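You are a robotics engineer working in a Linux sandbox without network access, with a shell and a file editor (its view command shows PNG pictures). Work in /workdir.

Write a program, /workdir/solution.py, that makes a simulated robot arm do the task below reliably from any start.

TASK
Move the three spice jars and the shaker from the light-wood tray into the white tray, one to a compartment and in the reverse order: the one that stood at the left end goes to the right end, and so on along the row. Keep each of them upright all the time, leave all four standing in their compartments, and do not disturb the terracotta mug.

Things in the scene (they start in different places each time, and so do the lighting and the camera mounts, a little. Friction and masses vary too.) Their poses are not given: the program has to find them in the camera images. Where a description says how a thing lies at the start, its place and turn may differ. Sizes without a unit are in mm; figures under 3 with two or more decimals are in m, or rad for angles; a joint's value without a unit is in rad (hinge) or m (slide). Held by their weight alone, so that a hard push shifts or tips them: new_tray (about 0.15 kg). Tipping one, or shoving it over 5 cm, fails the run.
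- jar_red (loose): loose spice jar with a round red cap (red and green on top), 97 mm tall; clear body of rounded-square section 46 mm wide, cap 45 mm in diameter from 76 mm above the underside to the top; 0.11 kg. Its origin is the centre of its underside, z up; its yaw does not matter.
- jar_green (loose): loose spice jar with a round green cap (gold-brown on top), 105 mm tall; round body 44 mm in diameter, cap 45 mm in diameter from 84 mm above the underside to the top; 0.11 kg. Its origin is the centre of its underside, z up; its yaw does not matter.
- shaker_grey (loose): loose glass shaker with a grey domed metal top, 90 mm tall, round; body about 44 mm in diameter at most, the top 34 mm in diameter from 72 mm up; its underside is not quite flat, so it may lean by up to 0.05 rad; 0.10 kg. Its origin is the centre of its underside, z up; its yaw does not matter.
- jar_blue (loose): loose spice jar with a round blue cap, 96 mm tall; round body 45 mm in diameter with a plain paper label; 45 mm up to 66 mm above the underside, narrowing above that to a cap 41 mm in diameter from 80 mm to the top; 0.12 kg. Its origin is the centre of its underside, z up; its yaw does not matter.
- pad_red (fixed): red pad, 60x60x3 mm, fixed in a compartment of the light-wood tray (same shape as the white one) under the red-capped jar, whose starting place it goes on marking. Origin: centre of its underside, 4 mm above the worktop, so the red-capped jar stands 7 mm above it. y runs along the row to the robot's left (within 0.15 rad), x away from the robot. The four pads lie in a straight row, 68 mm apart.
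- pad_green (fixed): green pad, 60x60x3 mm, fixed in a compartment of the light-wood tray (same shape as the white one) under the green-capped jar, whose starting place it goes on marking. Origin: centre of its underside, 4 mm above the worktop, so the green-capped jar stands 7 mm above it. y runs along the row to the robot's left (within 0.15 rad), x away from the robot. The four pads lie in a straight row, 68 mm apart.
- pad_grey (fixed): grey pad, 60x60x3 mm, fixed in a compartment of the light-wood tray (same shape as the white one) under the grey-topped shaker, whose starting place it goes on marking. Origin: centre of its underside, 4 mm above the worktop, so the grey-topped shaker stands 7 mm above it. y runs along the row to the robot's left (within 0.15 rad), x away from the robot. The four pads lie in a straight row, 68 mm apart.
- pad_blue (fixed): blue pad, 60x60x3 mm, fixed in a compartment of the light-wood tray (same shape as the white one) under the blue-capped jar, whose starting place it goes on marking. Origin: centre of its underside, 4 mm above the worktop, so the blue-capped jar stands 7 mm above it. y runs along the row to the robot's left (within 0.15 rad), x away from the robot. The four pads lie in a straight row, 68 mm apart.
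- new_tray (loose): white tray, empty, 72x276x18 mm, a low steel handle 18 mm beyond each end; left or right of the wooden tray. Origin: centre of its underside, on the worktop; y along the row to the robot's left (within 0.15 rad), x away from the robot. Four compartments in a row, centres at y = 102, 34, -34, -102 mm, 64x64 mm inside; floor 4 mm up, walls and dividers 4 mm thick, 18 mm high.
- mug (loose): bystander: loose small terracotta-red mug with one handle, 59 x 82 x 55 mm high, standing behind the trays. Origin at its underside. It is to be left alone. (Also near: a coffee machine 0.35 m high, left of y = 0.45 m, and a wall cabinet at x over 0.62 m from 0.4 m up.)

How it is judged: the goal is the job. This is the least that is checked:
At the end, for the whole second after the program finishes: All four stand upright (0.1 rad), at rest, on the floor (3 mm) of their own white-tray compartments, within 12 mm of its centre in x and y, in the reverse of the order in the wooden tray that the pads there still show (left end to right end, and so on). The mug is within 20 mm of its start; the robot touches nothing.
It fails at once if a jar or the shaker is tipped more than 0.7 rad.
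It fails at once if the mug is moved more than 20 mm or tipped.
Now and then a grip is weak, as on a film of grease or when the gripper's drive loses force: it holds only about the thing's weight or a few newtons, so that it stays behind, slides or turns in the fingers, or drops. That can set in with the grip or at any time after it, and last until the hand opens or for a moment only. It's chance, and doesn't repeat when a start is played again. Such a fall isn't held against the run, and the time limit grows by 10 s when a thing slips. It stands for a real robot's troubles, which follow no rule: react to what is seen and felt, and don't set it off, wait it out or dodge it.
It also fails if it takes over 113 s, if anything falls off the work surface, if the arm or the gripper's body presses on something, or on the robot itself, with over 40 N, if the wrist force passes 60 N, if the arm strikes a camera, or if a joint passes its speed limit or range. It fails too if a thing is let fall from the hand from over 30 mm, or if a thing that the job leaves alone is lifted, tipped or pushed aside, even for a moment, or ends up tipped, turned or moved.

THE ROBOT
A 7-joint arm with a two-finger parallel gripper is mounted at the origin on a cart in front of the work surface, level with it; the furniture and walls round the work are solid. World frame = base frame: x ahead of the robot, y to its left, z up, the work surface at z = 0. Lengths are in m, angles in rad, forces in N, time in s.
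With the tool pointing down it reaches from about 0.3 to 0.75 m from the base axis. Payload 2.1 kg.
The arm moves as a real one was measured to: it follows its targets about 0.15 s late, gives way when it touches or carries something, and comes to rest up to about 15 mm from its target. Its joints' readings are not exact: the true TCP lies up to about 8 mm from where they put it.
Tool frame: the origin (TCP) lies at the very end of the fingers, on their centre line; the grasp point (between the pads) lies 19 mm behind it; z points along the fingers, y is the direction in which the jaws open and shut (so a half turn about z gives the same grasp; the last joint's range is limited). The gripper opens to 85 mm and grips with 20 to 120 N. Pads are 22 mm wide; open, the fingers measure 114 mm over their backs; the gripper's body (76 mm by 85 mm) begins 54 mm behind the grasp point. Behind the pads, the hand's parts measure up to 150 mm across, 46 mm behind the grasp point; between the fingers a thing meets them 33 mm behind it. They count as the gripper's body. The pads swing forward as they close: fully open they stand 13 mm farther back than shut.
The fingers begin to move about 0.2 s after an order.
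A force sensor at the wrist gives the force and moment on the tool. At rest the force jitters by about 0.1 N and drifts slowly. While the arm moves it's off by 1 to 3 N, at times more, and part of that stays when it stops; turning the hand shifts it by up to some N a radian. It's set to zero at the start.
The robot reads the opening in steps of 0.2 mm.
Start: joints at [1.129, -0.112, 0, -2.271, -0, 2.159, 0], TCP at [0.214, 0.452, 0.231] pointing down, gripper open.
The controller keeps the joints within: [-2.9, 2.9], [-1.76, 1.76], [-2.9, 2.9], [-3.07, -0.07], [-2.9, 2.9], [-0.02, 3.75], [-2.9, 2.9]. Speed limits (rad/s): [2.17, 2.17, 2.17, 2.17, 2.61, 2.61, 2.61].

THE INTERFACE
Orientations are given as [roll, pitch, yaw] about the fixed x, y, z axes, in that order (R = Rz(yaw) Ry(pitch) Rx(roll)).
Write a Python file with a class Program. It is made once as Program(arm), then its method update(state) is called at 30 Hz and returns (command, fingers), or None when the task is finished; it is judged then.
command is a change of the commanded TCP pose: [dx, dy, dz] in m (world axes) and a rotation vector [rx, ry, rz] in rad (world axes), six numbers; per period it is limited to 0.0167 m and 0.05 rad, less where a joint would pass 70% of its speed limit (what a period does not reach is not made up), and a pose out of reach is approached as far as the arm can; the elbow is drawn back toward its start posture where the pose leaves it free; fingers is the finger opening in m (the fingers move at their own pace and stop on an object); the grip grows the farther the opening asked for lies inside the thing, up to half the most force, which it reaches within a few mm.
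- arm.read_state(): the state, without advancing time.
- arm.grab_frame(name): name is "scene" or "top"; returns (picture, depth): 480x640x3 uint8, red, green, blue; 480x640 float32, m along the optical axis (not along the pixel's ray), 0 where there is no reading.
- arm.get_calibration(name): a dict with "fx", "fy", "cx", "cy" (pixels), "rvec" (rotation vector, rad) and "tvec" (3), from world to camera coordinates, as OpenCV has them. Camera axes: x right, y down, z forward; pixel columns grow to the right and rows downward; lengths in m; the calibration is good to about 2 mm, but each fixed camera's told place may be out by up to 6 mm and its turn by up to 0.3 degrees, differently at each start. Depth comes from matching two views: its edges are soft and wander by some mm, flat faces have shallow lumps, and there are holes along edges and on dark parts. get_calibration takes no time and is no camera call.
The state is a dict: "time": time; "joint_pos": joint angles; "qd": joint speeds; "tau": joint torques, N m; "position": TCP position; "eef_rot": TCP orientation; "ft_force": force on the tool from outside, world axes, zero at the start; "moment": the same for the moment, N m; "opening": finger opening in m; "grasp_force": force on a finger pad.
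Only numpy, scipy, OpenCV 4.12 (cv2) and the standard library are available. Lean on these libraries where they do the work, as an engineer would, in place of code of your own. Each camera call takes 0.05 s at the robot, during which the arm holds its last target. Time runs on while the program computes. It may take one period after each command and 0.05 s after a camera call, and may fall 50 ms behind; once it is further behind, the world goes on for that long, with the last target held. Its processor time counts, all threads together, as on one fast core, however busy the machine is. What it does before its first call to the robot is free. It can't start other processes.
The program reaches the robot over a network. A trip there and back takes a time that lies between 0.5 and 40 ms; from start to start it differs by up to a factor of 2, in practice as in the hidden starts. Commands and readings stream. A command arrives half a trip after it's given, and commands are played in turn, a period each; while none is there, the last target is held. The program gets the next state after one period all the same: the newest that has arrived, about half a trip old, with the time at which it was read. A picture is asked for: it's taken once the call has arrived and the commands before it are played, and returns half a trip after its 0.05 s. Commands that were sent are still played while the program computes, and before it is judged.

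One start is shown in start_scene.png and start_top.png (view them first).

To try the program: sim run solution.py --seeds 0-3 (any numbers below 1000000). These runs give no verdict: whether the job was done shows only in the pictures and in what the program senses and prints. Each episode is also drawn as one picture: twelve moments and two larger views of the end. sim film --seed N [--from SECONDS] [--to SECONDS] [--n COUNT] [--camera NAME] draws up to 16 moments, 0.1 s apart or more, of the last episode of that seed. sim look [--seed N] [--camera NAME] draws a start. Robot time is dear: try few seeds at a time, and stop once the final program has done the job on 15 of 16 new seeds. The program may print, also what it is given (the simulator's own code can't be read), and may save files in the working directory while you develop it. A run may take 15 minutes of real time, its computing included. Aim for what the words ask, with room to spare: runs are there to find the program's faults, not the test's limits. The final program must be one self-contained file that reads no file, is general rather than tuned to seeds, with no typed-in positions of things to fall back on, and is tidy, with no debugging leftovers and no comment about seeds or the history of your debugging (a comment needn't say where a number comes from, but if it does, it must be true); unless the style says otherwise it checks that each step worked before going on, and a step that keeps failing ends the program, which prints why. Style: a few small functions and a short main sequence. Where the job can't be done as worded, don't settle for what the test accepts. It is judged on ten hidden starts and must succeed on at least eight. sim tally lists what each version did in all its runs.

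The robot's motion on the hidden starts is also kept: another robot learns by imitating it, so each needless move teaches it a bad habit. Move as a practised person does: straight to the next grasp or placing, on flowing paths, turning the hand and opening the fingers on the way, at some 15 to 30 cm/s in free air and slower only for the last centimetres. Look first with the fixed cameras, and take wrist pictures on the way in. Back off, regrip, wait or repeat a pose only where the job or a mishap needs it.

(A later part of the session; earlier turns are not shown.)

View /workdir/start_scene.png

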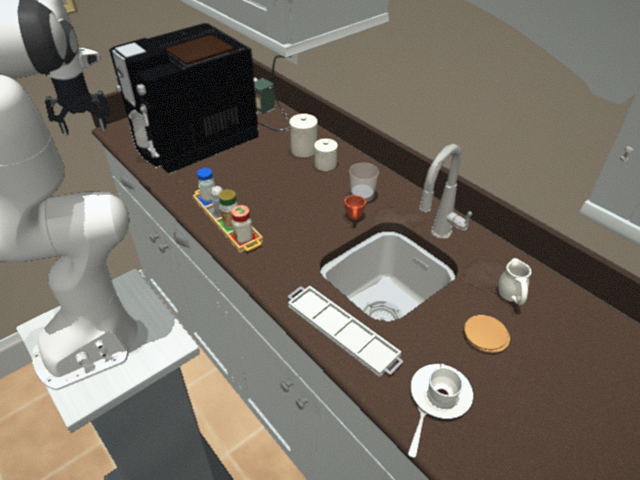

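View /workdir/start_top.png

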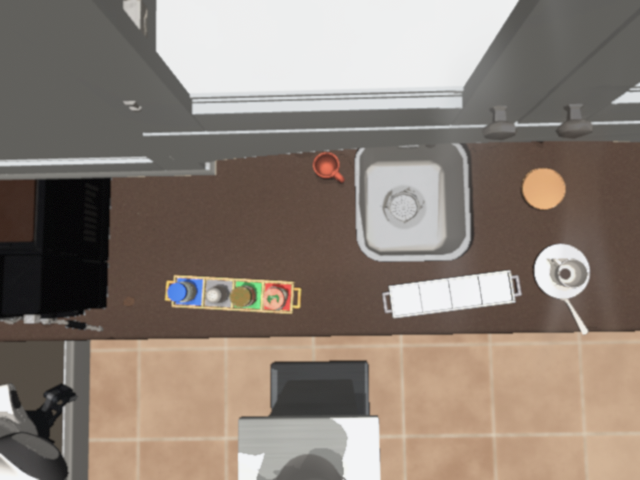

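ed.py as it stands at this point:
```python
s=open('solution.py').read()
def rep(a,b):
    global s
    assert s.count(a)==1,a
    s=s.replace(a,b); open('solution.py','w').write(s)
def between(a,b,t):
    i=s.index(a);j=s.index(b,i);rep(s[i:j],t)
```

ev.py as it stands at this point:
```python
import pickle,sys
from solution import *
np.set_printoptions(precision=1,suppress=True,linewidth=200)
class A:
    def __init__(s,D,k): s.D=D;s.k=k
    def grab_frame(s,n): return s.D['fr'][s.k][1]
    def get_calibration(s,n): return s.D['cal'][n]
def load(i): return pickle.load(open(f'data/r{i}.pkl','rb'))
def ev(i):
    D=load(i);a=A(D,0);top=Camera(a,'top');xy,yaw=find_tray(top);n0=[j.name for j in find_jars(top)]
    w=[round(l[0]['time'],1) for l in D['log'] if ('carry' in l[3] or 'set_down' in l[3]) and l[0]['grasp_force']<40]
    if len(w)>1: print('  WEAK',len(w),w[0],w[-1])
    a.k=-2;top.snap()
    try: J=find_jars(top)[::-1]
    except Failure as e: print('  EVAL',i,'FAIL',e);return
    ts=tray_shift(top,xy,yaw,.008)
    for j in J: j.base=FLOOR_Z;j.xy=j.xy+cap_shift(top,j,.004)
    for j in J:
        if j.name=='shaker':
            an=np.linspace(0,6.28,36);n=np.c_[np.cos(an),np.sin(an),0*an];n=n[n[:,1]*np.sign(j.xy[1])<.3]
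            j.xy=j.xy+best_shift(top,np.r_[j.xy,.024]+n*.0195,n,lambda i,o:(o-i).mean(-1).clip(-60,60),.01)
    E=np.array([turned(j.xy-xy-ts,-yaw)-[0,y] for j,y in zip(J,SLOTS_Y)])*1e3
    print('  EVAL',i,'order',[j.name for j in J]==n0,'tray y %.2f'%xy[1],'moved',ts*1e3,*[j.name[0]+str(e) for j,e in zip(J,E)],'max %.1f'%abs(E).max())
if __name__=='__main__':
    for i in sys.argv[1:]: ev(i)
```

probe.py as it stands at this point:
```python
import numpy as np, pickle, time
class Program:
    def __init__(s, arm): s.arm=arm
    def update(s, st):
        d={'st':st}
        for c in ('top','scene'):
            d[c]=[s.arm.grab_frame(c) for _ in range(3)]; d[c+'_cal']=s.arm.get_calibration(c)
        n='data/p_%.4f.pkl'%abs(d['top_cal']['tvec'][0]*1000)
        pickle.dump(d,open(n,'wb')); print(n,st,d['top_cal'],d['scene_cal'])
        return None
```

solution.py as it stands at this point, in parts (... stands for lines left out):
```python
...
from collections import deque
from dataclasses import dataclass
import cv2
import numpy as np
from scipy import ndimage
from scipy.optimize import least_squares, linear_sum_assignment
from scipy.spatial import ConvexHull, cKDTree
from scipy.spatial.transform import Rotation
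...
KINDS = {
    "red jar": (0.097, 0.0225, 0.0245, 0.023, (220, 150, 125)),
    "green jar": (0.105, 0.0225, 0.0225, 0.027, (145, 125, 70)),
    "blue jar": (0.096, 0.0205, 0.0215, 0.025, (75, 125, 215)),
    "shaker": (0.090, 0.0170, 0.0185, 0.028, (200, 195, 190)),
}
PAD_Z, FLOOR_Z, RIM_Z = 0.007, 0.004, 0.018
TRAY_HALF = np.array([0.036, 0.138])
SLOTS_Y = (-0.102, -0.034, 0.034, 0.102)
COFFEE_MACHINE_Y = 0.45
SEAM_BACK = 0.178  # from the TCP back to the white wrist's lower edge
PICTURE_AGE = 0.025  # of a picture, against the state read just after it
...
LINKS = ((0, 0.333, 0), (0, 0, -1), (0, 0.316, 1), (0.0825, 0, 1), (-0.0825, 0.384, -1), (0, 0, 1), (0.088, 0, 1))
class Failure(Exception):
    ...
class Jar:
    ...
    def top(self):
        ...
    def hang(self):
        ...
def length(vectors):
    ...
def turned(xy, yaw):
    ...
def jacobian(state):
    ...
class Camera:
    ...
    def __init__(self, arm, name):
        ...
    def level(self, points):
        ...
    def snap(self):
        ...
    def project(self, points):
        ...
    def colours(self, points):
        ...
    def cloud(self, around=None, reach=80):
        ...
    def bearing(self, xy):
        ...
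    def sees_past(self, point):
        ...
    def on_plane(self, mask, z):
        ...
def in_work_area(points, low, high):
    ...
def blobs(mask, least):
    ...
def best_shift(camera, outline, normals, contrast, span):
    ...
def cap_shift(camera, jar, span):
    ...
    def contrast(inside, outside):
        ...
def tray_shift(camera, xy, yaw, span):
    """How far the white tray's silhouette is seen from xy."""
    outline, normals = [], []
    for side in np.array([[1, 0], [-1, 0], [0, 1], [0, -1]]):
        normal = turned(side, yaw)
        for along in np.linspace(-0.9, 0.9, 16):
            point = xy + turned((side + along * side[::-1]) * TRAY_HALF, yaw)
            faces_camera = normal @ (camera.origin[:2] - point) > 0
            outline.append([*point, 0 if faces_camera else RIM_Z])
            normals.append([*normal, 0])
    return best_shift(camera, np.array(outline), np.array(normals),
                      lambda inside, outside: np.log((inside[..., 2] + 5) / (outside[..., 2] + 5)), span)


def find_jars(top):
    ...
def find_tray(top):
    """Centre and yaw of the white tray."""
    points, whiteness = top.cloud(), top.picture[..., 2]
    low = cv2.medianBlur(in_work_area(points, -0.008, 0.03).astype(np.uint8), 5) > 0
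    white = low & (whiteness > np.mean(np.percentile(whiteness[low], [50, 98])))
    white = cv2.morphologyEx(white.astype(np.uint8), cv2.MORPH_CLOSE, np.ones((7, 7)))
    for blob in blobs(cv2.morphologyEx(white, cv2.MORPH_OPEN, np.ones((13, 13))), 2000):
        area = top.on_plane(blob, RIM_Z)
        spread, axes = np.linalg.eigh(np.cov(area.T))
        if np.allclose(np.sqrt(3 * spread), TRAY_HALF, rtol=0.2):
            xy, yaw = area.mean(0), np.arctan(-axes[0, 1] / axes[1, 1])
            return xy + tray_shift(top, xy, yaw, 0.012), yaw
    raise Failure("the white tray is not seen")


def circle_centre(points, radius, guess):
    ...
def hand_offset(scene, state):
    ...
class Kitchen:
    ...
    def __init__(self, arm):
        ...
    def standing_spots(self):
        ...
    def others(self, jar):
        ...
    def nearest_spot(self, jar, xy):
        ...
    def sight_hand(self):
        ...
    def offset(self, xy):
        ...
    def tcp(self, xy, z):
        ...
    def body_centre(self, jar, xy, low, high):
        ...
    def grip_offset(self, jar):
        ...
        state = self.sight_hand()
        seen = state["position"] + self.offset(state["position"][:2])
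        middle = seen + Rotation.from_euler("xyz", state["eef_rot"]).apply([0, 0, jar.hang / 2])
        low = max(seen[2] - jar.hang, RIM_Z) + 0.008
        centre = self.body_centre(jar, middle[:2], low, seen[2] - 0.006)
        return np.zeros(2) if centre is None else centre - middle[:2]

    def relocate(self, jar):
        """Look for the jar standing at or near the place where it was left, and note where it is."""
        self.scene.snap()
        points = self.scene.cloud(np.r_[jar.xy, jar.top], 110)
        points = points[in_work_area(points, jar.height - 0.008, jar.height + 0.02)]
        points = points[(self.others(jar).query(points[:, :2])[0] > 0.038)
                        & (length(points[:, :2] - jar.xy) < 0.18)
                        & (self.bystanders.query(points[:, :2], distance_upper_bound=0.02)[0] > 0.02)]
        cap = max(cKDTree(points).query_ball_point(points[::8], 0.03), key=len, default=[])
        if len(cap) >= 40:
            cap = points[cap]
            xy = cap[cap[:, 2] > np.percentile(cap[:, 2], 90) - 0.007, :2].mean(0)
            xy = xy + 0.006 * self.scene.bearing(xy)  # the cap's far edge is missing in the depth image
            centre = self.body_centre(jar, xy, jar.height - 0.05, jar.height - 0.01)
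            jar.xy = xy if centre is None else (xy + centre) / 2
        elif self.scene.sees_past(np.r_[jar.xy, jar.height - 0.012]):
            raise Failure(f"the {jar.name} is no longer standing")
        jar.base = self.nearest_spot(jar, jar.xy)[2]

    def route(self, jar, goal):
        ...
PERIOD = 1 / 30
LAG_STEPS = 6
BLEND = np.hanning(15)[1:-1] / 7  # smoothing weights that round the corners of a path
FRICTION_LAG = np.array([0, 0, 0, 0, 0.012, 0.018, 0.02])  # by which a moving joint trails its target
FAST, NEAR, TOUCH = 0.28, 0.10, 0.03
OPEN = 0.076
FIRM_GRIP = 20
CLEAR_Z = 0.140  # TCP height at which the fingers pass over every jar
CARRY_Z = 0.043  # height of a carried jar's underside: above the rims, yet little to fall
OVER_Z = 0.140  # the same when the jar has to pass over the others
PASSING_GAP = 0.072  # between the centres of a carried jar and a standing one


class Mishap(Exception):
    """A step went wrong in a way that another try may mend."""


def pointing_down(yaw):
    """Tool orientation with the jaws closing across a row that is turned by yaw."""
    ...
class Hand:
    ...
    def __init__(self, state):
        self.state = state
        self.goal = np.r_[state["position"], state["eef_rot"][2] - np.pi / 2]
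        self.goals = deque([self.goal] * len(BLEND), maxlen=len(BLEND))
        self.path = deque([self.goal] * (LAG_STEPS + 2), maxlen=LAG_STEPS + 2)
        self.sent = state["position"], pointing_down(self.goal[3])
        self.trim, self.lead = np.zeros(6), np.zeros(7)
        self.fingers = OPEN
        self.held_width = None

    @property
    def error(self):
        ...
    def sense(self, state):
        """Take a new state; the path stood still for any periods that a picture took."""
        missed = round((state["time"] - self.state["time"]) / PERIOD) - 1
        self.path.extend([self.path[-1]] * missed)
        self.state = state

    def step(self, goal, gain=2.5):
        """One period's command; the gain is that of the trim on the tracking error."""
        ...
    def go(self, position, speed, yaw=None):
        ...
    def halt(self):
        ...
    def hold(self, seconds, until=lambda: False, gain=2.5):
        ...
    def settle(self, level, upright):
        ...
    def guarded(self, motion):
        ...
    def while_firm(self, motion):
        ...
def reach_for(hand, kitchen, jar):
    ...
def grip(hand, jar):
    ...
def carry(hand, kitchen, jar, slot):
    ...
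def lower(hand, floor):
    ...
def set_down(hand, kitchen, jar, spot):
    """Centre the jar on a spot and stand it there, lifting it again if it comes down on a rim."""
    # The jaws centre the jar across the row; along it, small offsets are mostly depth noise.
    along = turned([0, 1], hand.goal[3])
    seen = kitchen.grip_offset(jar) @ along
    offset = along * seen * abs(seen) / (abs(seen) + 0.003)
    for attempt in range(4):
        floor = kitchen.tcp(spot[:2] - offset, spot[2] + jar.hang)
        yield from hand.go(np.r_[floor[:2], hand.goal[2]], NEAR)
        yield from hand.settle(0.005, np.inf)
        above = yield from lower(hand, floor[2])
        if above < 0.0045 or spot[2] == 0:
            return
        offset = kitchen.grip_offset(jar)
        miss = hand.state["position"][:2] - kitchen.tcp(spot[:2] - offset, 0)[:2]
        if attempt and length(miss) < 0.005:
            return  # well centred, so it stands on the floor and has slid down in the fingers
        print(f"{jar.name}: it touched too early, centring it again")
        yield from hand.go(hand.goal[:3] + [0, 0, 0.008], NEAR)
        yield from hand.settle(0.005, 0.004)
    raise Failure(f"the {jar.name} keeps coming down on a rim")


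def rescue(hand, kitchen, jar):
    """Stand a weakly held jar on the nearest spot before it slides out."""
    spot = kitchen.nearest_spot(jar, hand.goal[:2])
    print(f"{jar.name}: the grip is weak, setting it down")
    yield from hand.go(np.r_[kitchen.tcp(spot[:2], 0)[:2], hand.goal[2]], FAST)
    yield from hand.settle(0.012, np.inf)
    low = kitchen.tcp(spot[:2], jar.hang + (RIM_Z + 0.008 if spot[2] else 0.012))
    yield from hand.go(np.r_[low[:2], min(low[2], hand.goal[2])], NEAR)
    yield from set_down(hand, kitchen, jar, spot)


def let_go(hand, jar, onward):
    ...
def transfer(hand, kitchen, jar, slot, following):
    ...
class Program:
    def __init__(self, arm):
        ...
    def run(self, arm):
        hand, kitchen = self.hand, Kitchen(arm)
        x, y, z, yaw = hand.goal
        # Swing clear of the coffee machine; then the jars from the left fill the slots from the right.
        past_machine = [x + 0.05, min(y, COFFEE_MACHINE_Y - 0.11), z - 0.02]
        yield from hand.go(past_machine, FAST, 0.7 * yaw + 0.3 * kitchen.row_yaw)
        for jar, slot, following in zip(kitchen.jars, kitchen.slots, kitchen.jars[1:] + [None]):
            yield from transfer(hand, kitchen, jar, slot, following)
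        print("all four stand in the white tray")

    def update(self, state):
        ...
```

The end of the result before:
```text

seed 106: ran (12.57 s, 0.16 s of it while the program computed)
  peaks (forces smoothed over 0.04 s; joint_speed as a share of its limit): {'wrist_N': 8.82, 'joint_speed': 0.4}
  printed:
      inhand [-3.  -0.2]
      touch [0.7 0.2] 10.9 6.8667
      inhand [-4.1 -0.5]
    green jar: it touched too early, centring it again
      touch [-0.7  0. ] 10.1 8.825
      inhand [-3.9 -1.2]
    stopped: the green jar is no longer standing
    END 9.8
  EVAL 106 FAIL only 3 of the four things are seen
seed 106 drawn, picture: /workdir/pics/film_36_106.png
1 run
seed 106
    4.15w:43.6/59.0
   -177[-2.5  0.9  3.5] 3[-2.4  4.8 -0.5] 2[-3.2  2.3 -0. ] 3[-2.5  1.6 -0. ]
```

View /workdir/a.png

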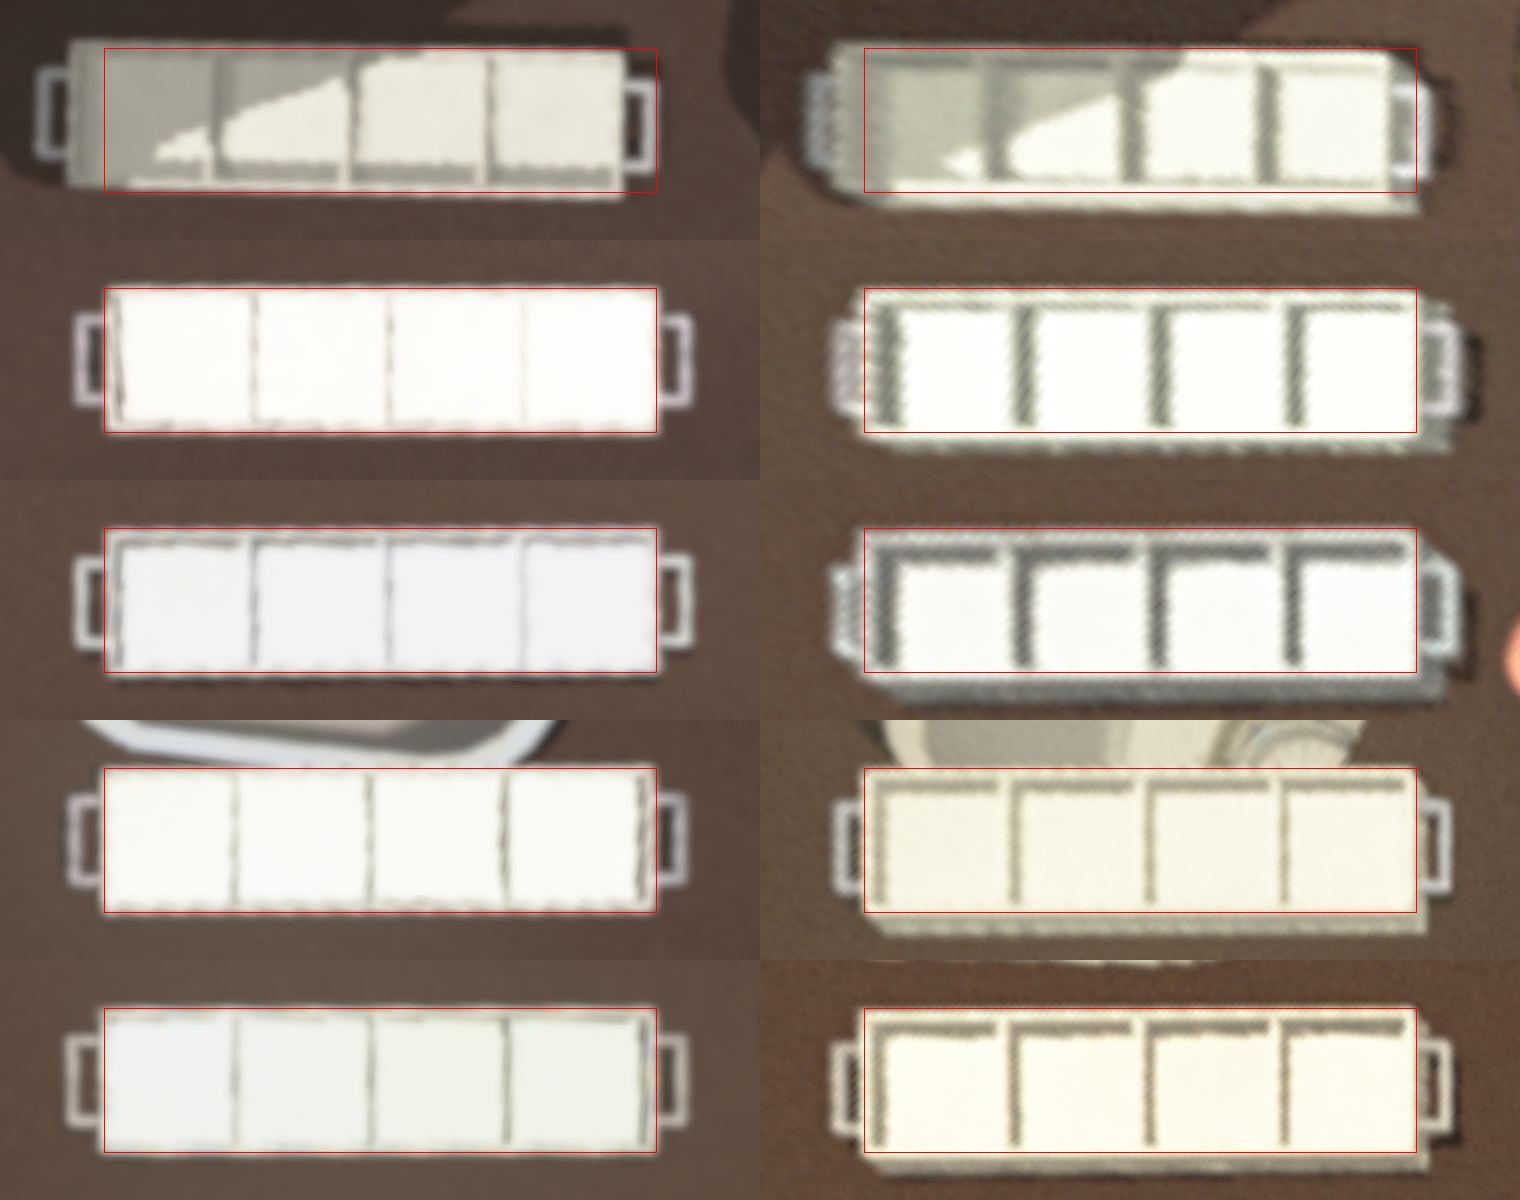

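```bash
cd /workdir; python3 - <<'E'
from ed import *
rep("(whiteness > np.mean(np.percentile(whiteness[low], [50, 98])))","(whiteness > 1.6 * np.median(whiteness[low]))  # low enough for a tray in shadow")
rep("    white = cv2.morphologyEx(white.astype(np.uint8), cv2.MORPH_CLOSE, np.ones((7, 7)))","    white = cv2.morphologyEx(white.astype(np.uint8), cv2.MORPH_CLOSE, np.ones((3, 3)))")
rep('''        for along in np.linspace(-0.9, 0.9, 16):''','''        # The ends are sampled only beside the handles.
        for along in np.linspace(-0.9, 0.9, 16) if side[0] else (-0.88, -0.8, -0.72, 0.72, 0.8, 0.88):''')
rep("tray_shift(top, xy, yaw, 0.012)","tray_shift(top, xy, yaw, 0.02)")
between("    for attempt in range(4):","def rescue",'''    for attempt, nudge in enumerate(NUDGES):
        floor = kitchen.tcp(spot[:2] - offset + nudge, spot[2] + jar.hang)
        yield from hand.go(np.r_[floor[:2], hand.goal[2]], NEAR)
        yield from hand.settle(0.005, np.inf)
        above = yield from lower(hand, floor[2])
        if above < 0.0045 or spot[2] == 0:
            return
        offset = kitchen.grip_offset(jar)
        centred = length(hand.state["position"][:2] - kitchen.tcp(spot[:2] - offset, 0)[:2]) < 0.005
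        if centred and attempt >= (1 if hand.slackened else len(NUDGES) - 1):
            return  # no rim: it has slid down in the fingers and stands on the floor
        print(f"{jar.name}: it touched too early, trying again")
        yield from hand.go(hand.goal[:3] + [0, 0, 0.008], NEAR)
        yield from hand.settle(0.005, 0.004)
    raise Failure(f"the {jar.name} keeps coming down on a rim")


''')
rep("and a standing one\n","and a standing one\nNUDGES = 0.008 * np.array([(0, 0), (0, 0), (0, 1), (0, -1), (1, 0), (-1, 0), (0, 0)])  # to feel for the floor\n")
rep("        self.held_width = None\n","        self.held_width = None\n        self.slackened = False  # whether the present grip has lost force at any time\n        self.most_force = 0\n")
rep('''        self.state = state

    def step''','''        self.state = state
        self.most_force = max(self.most_force, state["grasp_force"]) if self.held_width else 0
        self.slackened = bool(self.held_width) and (self.slackened or state["grasp_force"] < 0.8 * self.most_force)

    def step''')
rep('''        print("all four''','''        for jar in kitchen.jars:
            kitchen.expect_standing(jar)
        print("all four''')
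between("        elif self.scene.sees_past","        jar.base =",'''        else:
            self.expect_standing(jar)
''')
rep("    def relocate(",'''    def expect_standing(self, jar):
        if self.scene.sees_past(np.r_[jar.xy, jar.height - 0.015]):
            raise Failure(f"the {jar.name} is no longer standing")

    def relocate(''')
E
cat > probe3.py <<'E'
import pickle
class Program:
    def __init__(s, arm): s.arm=arm
    def update(s, st):
        d={'fr':[(c,s.arm.grab_frame(c)) for c in ('top','scene')],'cal':{c:s.arm.get_calibration(c) for c in ('top','scene')}}
        n='data/p_%.4f.pkl'%abs(d['cal']['top']['tvec'][0]*1000)
        pickle.dump(d,open(n,'wb')); print('FILE',n)
E
sim run probe3.py --seeds 200-229 | awk '/^seed/{s=$2+0} /FILE/{system("mv "$2" data/r"s".pkl")}'
cat > pv.py <<'E'
from ev import *
class B(A):
    def grab_frame(s,n): return s.D['fr'][0 if n=='top' else 1][1]
def patch(c,xy,z,r):
    t=np.linspace(.03,-.03,96);X,Y=np.meshgrid(t,t,indexing='ij')
    o=c.colours(np.dstack([X+xy[0],Y+xy[1],X*0+z]))[...,::-1].astype('u1').copy();cv2.circle(o,(48,48),int(r/.03*48),(0,255,255));return o
rows=[]
for s in sys.argv[1:]:
    D=load(s);a=B(D,0)
    try: K=Kitchen(a)
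    except Failure as e: print(s,e);continue
    top=Camera(a,'top');xy,yaw=find_tray(top);J=find_jars(top);r=[]
    for c,p in((top,xy),(K.scene,K.slots.mean(0))):
        g=np.stack(np.meshgrid(np.arange(48,-48,-1),np.arange(170,-170,-1),indexing='ij'),-1)/1e3
        im=c.colours(np.dstack([p+turned(g,yaw),g[...,0]*0+RIM_Z]))[...,::-1].astype('u1').copy();cv2.rectangle(im,(32,12),(308,84),(0,0,255));cv2.putText(im,s,(40,50),0,.5,(255,0,0));r.append(im)
    for c,js in((top,J),(K.scene,K.jars)): r+=[patch(c,j.xy,j.top-.015*(j.name=='shaker'),j.radius) for j in js]
    sp=np.array([cap_shift(K.scene,j,.02) for j in J if j.name!='shaker']);sp=np.sort(length(sp-np.median(sp,0)))*1e3
    R=[]
    for j,sl in zip(K.jars,K.slots): w=K.route(j,sl);R.append(None if w is None else len(w));j.xy=sl
    print(s,''.join(j.name[0] for j in J),sp,xy*1e3,R);rows.append(np.hstack(r))
cv2.imwrite('a.png',np.vstack(rows[:16]));cv2.imwrite('b.png',np.vstack(rows[16:]))
E
python3 pv.py 106 $(seq 200 229)
```

View /workdir/a.png

View /workdir/b.png

```text
106 grbs [0.  0.  1.8] [489.4 119.7] [2, 8, 9, 10]
200 srgb [0.  0.5 0.5] [ 439.  -251.6] [11, 9, 9, 2]
201 rsgb [0.5 0.5 1. ] [ 434.2 -252.8] [8, 8, 7, 2]
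202 sgbr [0.5 0.5 0.5] [ 432.4 -260.7] [11, 10, 9, 2]
203 rbsg [0.5 0.5 1. ] [ 446.3 -214.2] [10, 9, 8, 2]
204 gbrs [0.  0.5 1. ] [ 427.4 -284.5] [9, 10, 8, 2]
205 gsrb [0.5 2.  2.1] [ 426.4 -291.7] [9, 9, 8, 2]
206 gsrb [0.  0.5 1.4] [ 420.5 -321.1] [9, 9, 8, 2]
207 gsbr [0.5 1.  2. ] [ 431.9 -293.7] [9, 9, 9, 2]
208 brgs [0.  0.  0.5] [ 413.  -286.3] [9, 9, 8, 2]
209 brgs [0.  0.5 1.1] [505.7 216.8] [2, 8, 8, 8]
210 sgbr [0.  0.5 1.1] [515. 196.] [2, 8, 9, 9]
211 rgbs [0.  2.5 2.5] [ 382.3 -212.9] [7, 7, 6, 2]
212 srgb [0.  0.  0.7] [490.9 197.4] [2, 8, 9, 9]
213 gsrb [0.  0.  2.5] [472.3 182.3] [2, 8, 9, 10]
214 srgb [0.  0.  0.7] [ 441.5 -181.2] [11, 9, 9, 2]
215 sgrb [0.  0.5 2. ] [ 459.1 -303.2] [7, 8, 7, 2]
216 srgb [0.  0.5 1.6] [ 444.5 -230.3] [9, 9, 8, 2]
217 the white tray is not seen
218 bgrs [0.  0.  1.8] [ 431.  -237.9] [10, 9, 8, 2]
219 sgbr [0.  1.1 2. ] [475.1 148. ] [2, 8, 10, 11]
220 brsg [0.  1.  1.8] [492.  176.5] [2, 7, 7, 8]
221 srgb [0.  0.  2.5] [ 425.1 -217.4] [8, 8, 9, 2]
222 bgrs [0.5 0.5 1.8] [459.8 187.7] [2, 8, 9, 10]
223 bsgr [0.  0.5 2.1] [448.  215.6] [2, 8, 9, 10]
224 gsrb [0.  0.  1.1] [442.9 115.8] [2, 7, 7, 7]
225 grsb [0.5 0.5 0.5] [ 405.6 -271.5] [10, 9, 8, 2]
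226 srgb [0.5 1.  1.1] [ 446.4 -248.7] [8, 9, 8, 2]
227 gsbr [0.  1.4 1.5] [425.7 219.1] [2, 9, 10, 11]
228 rbsg [0.5 1.  1.5] [ 431.6 -299.9] [10, 9, 8, 2]
229 bgsr [0.  1.  1.1] [ 442.2 -296.2] [10, 9, 8, 2]
```

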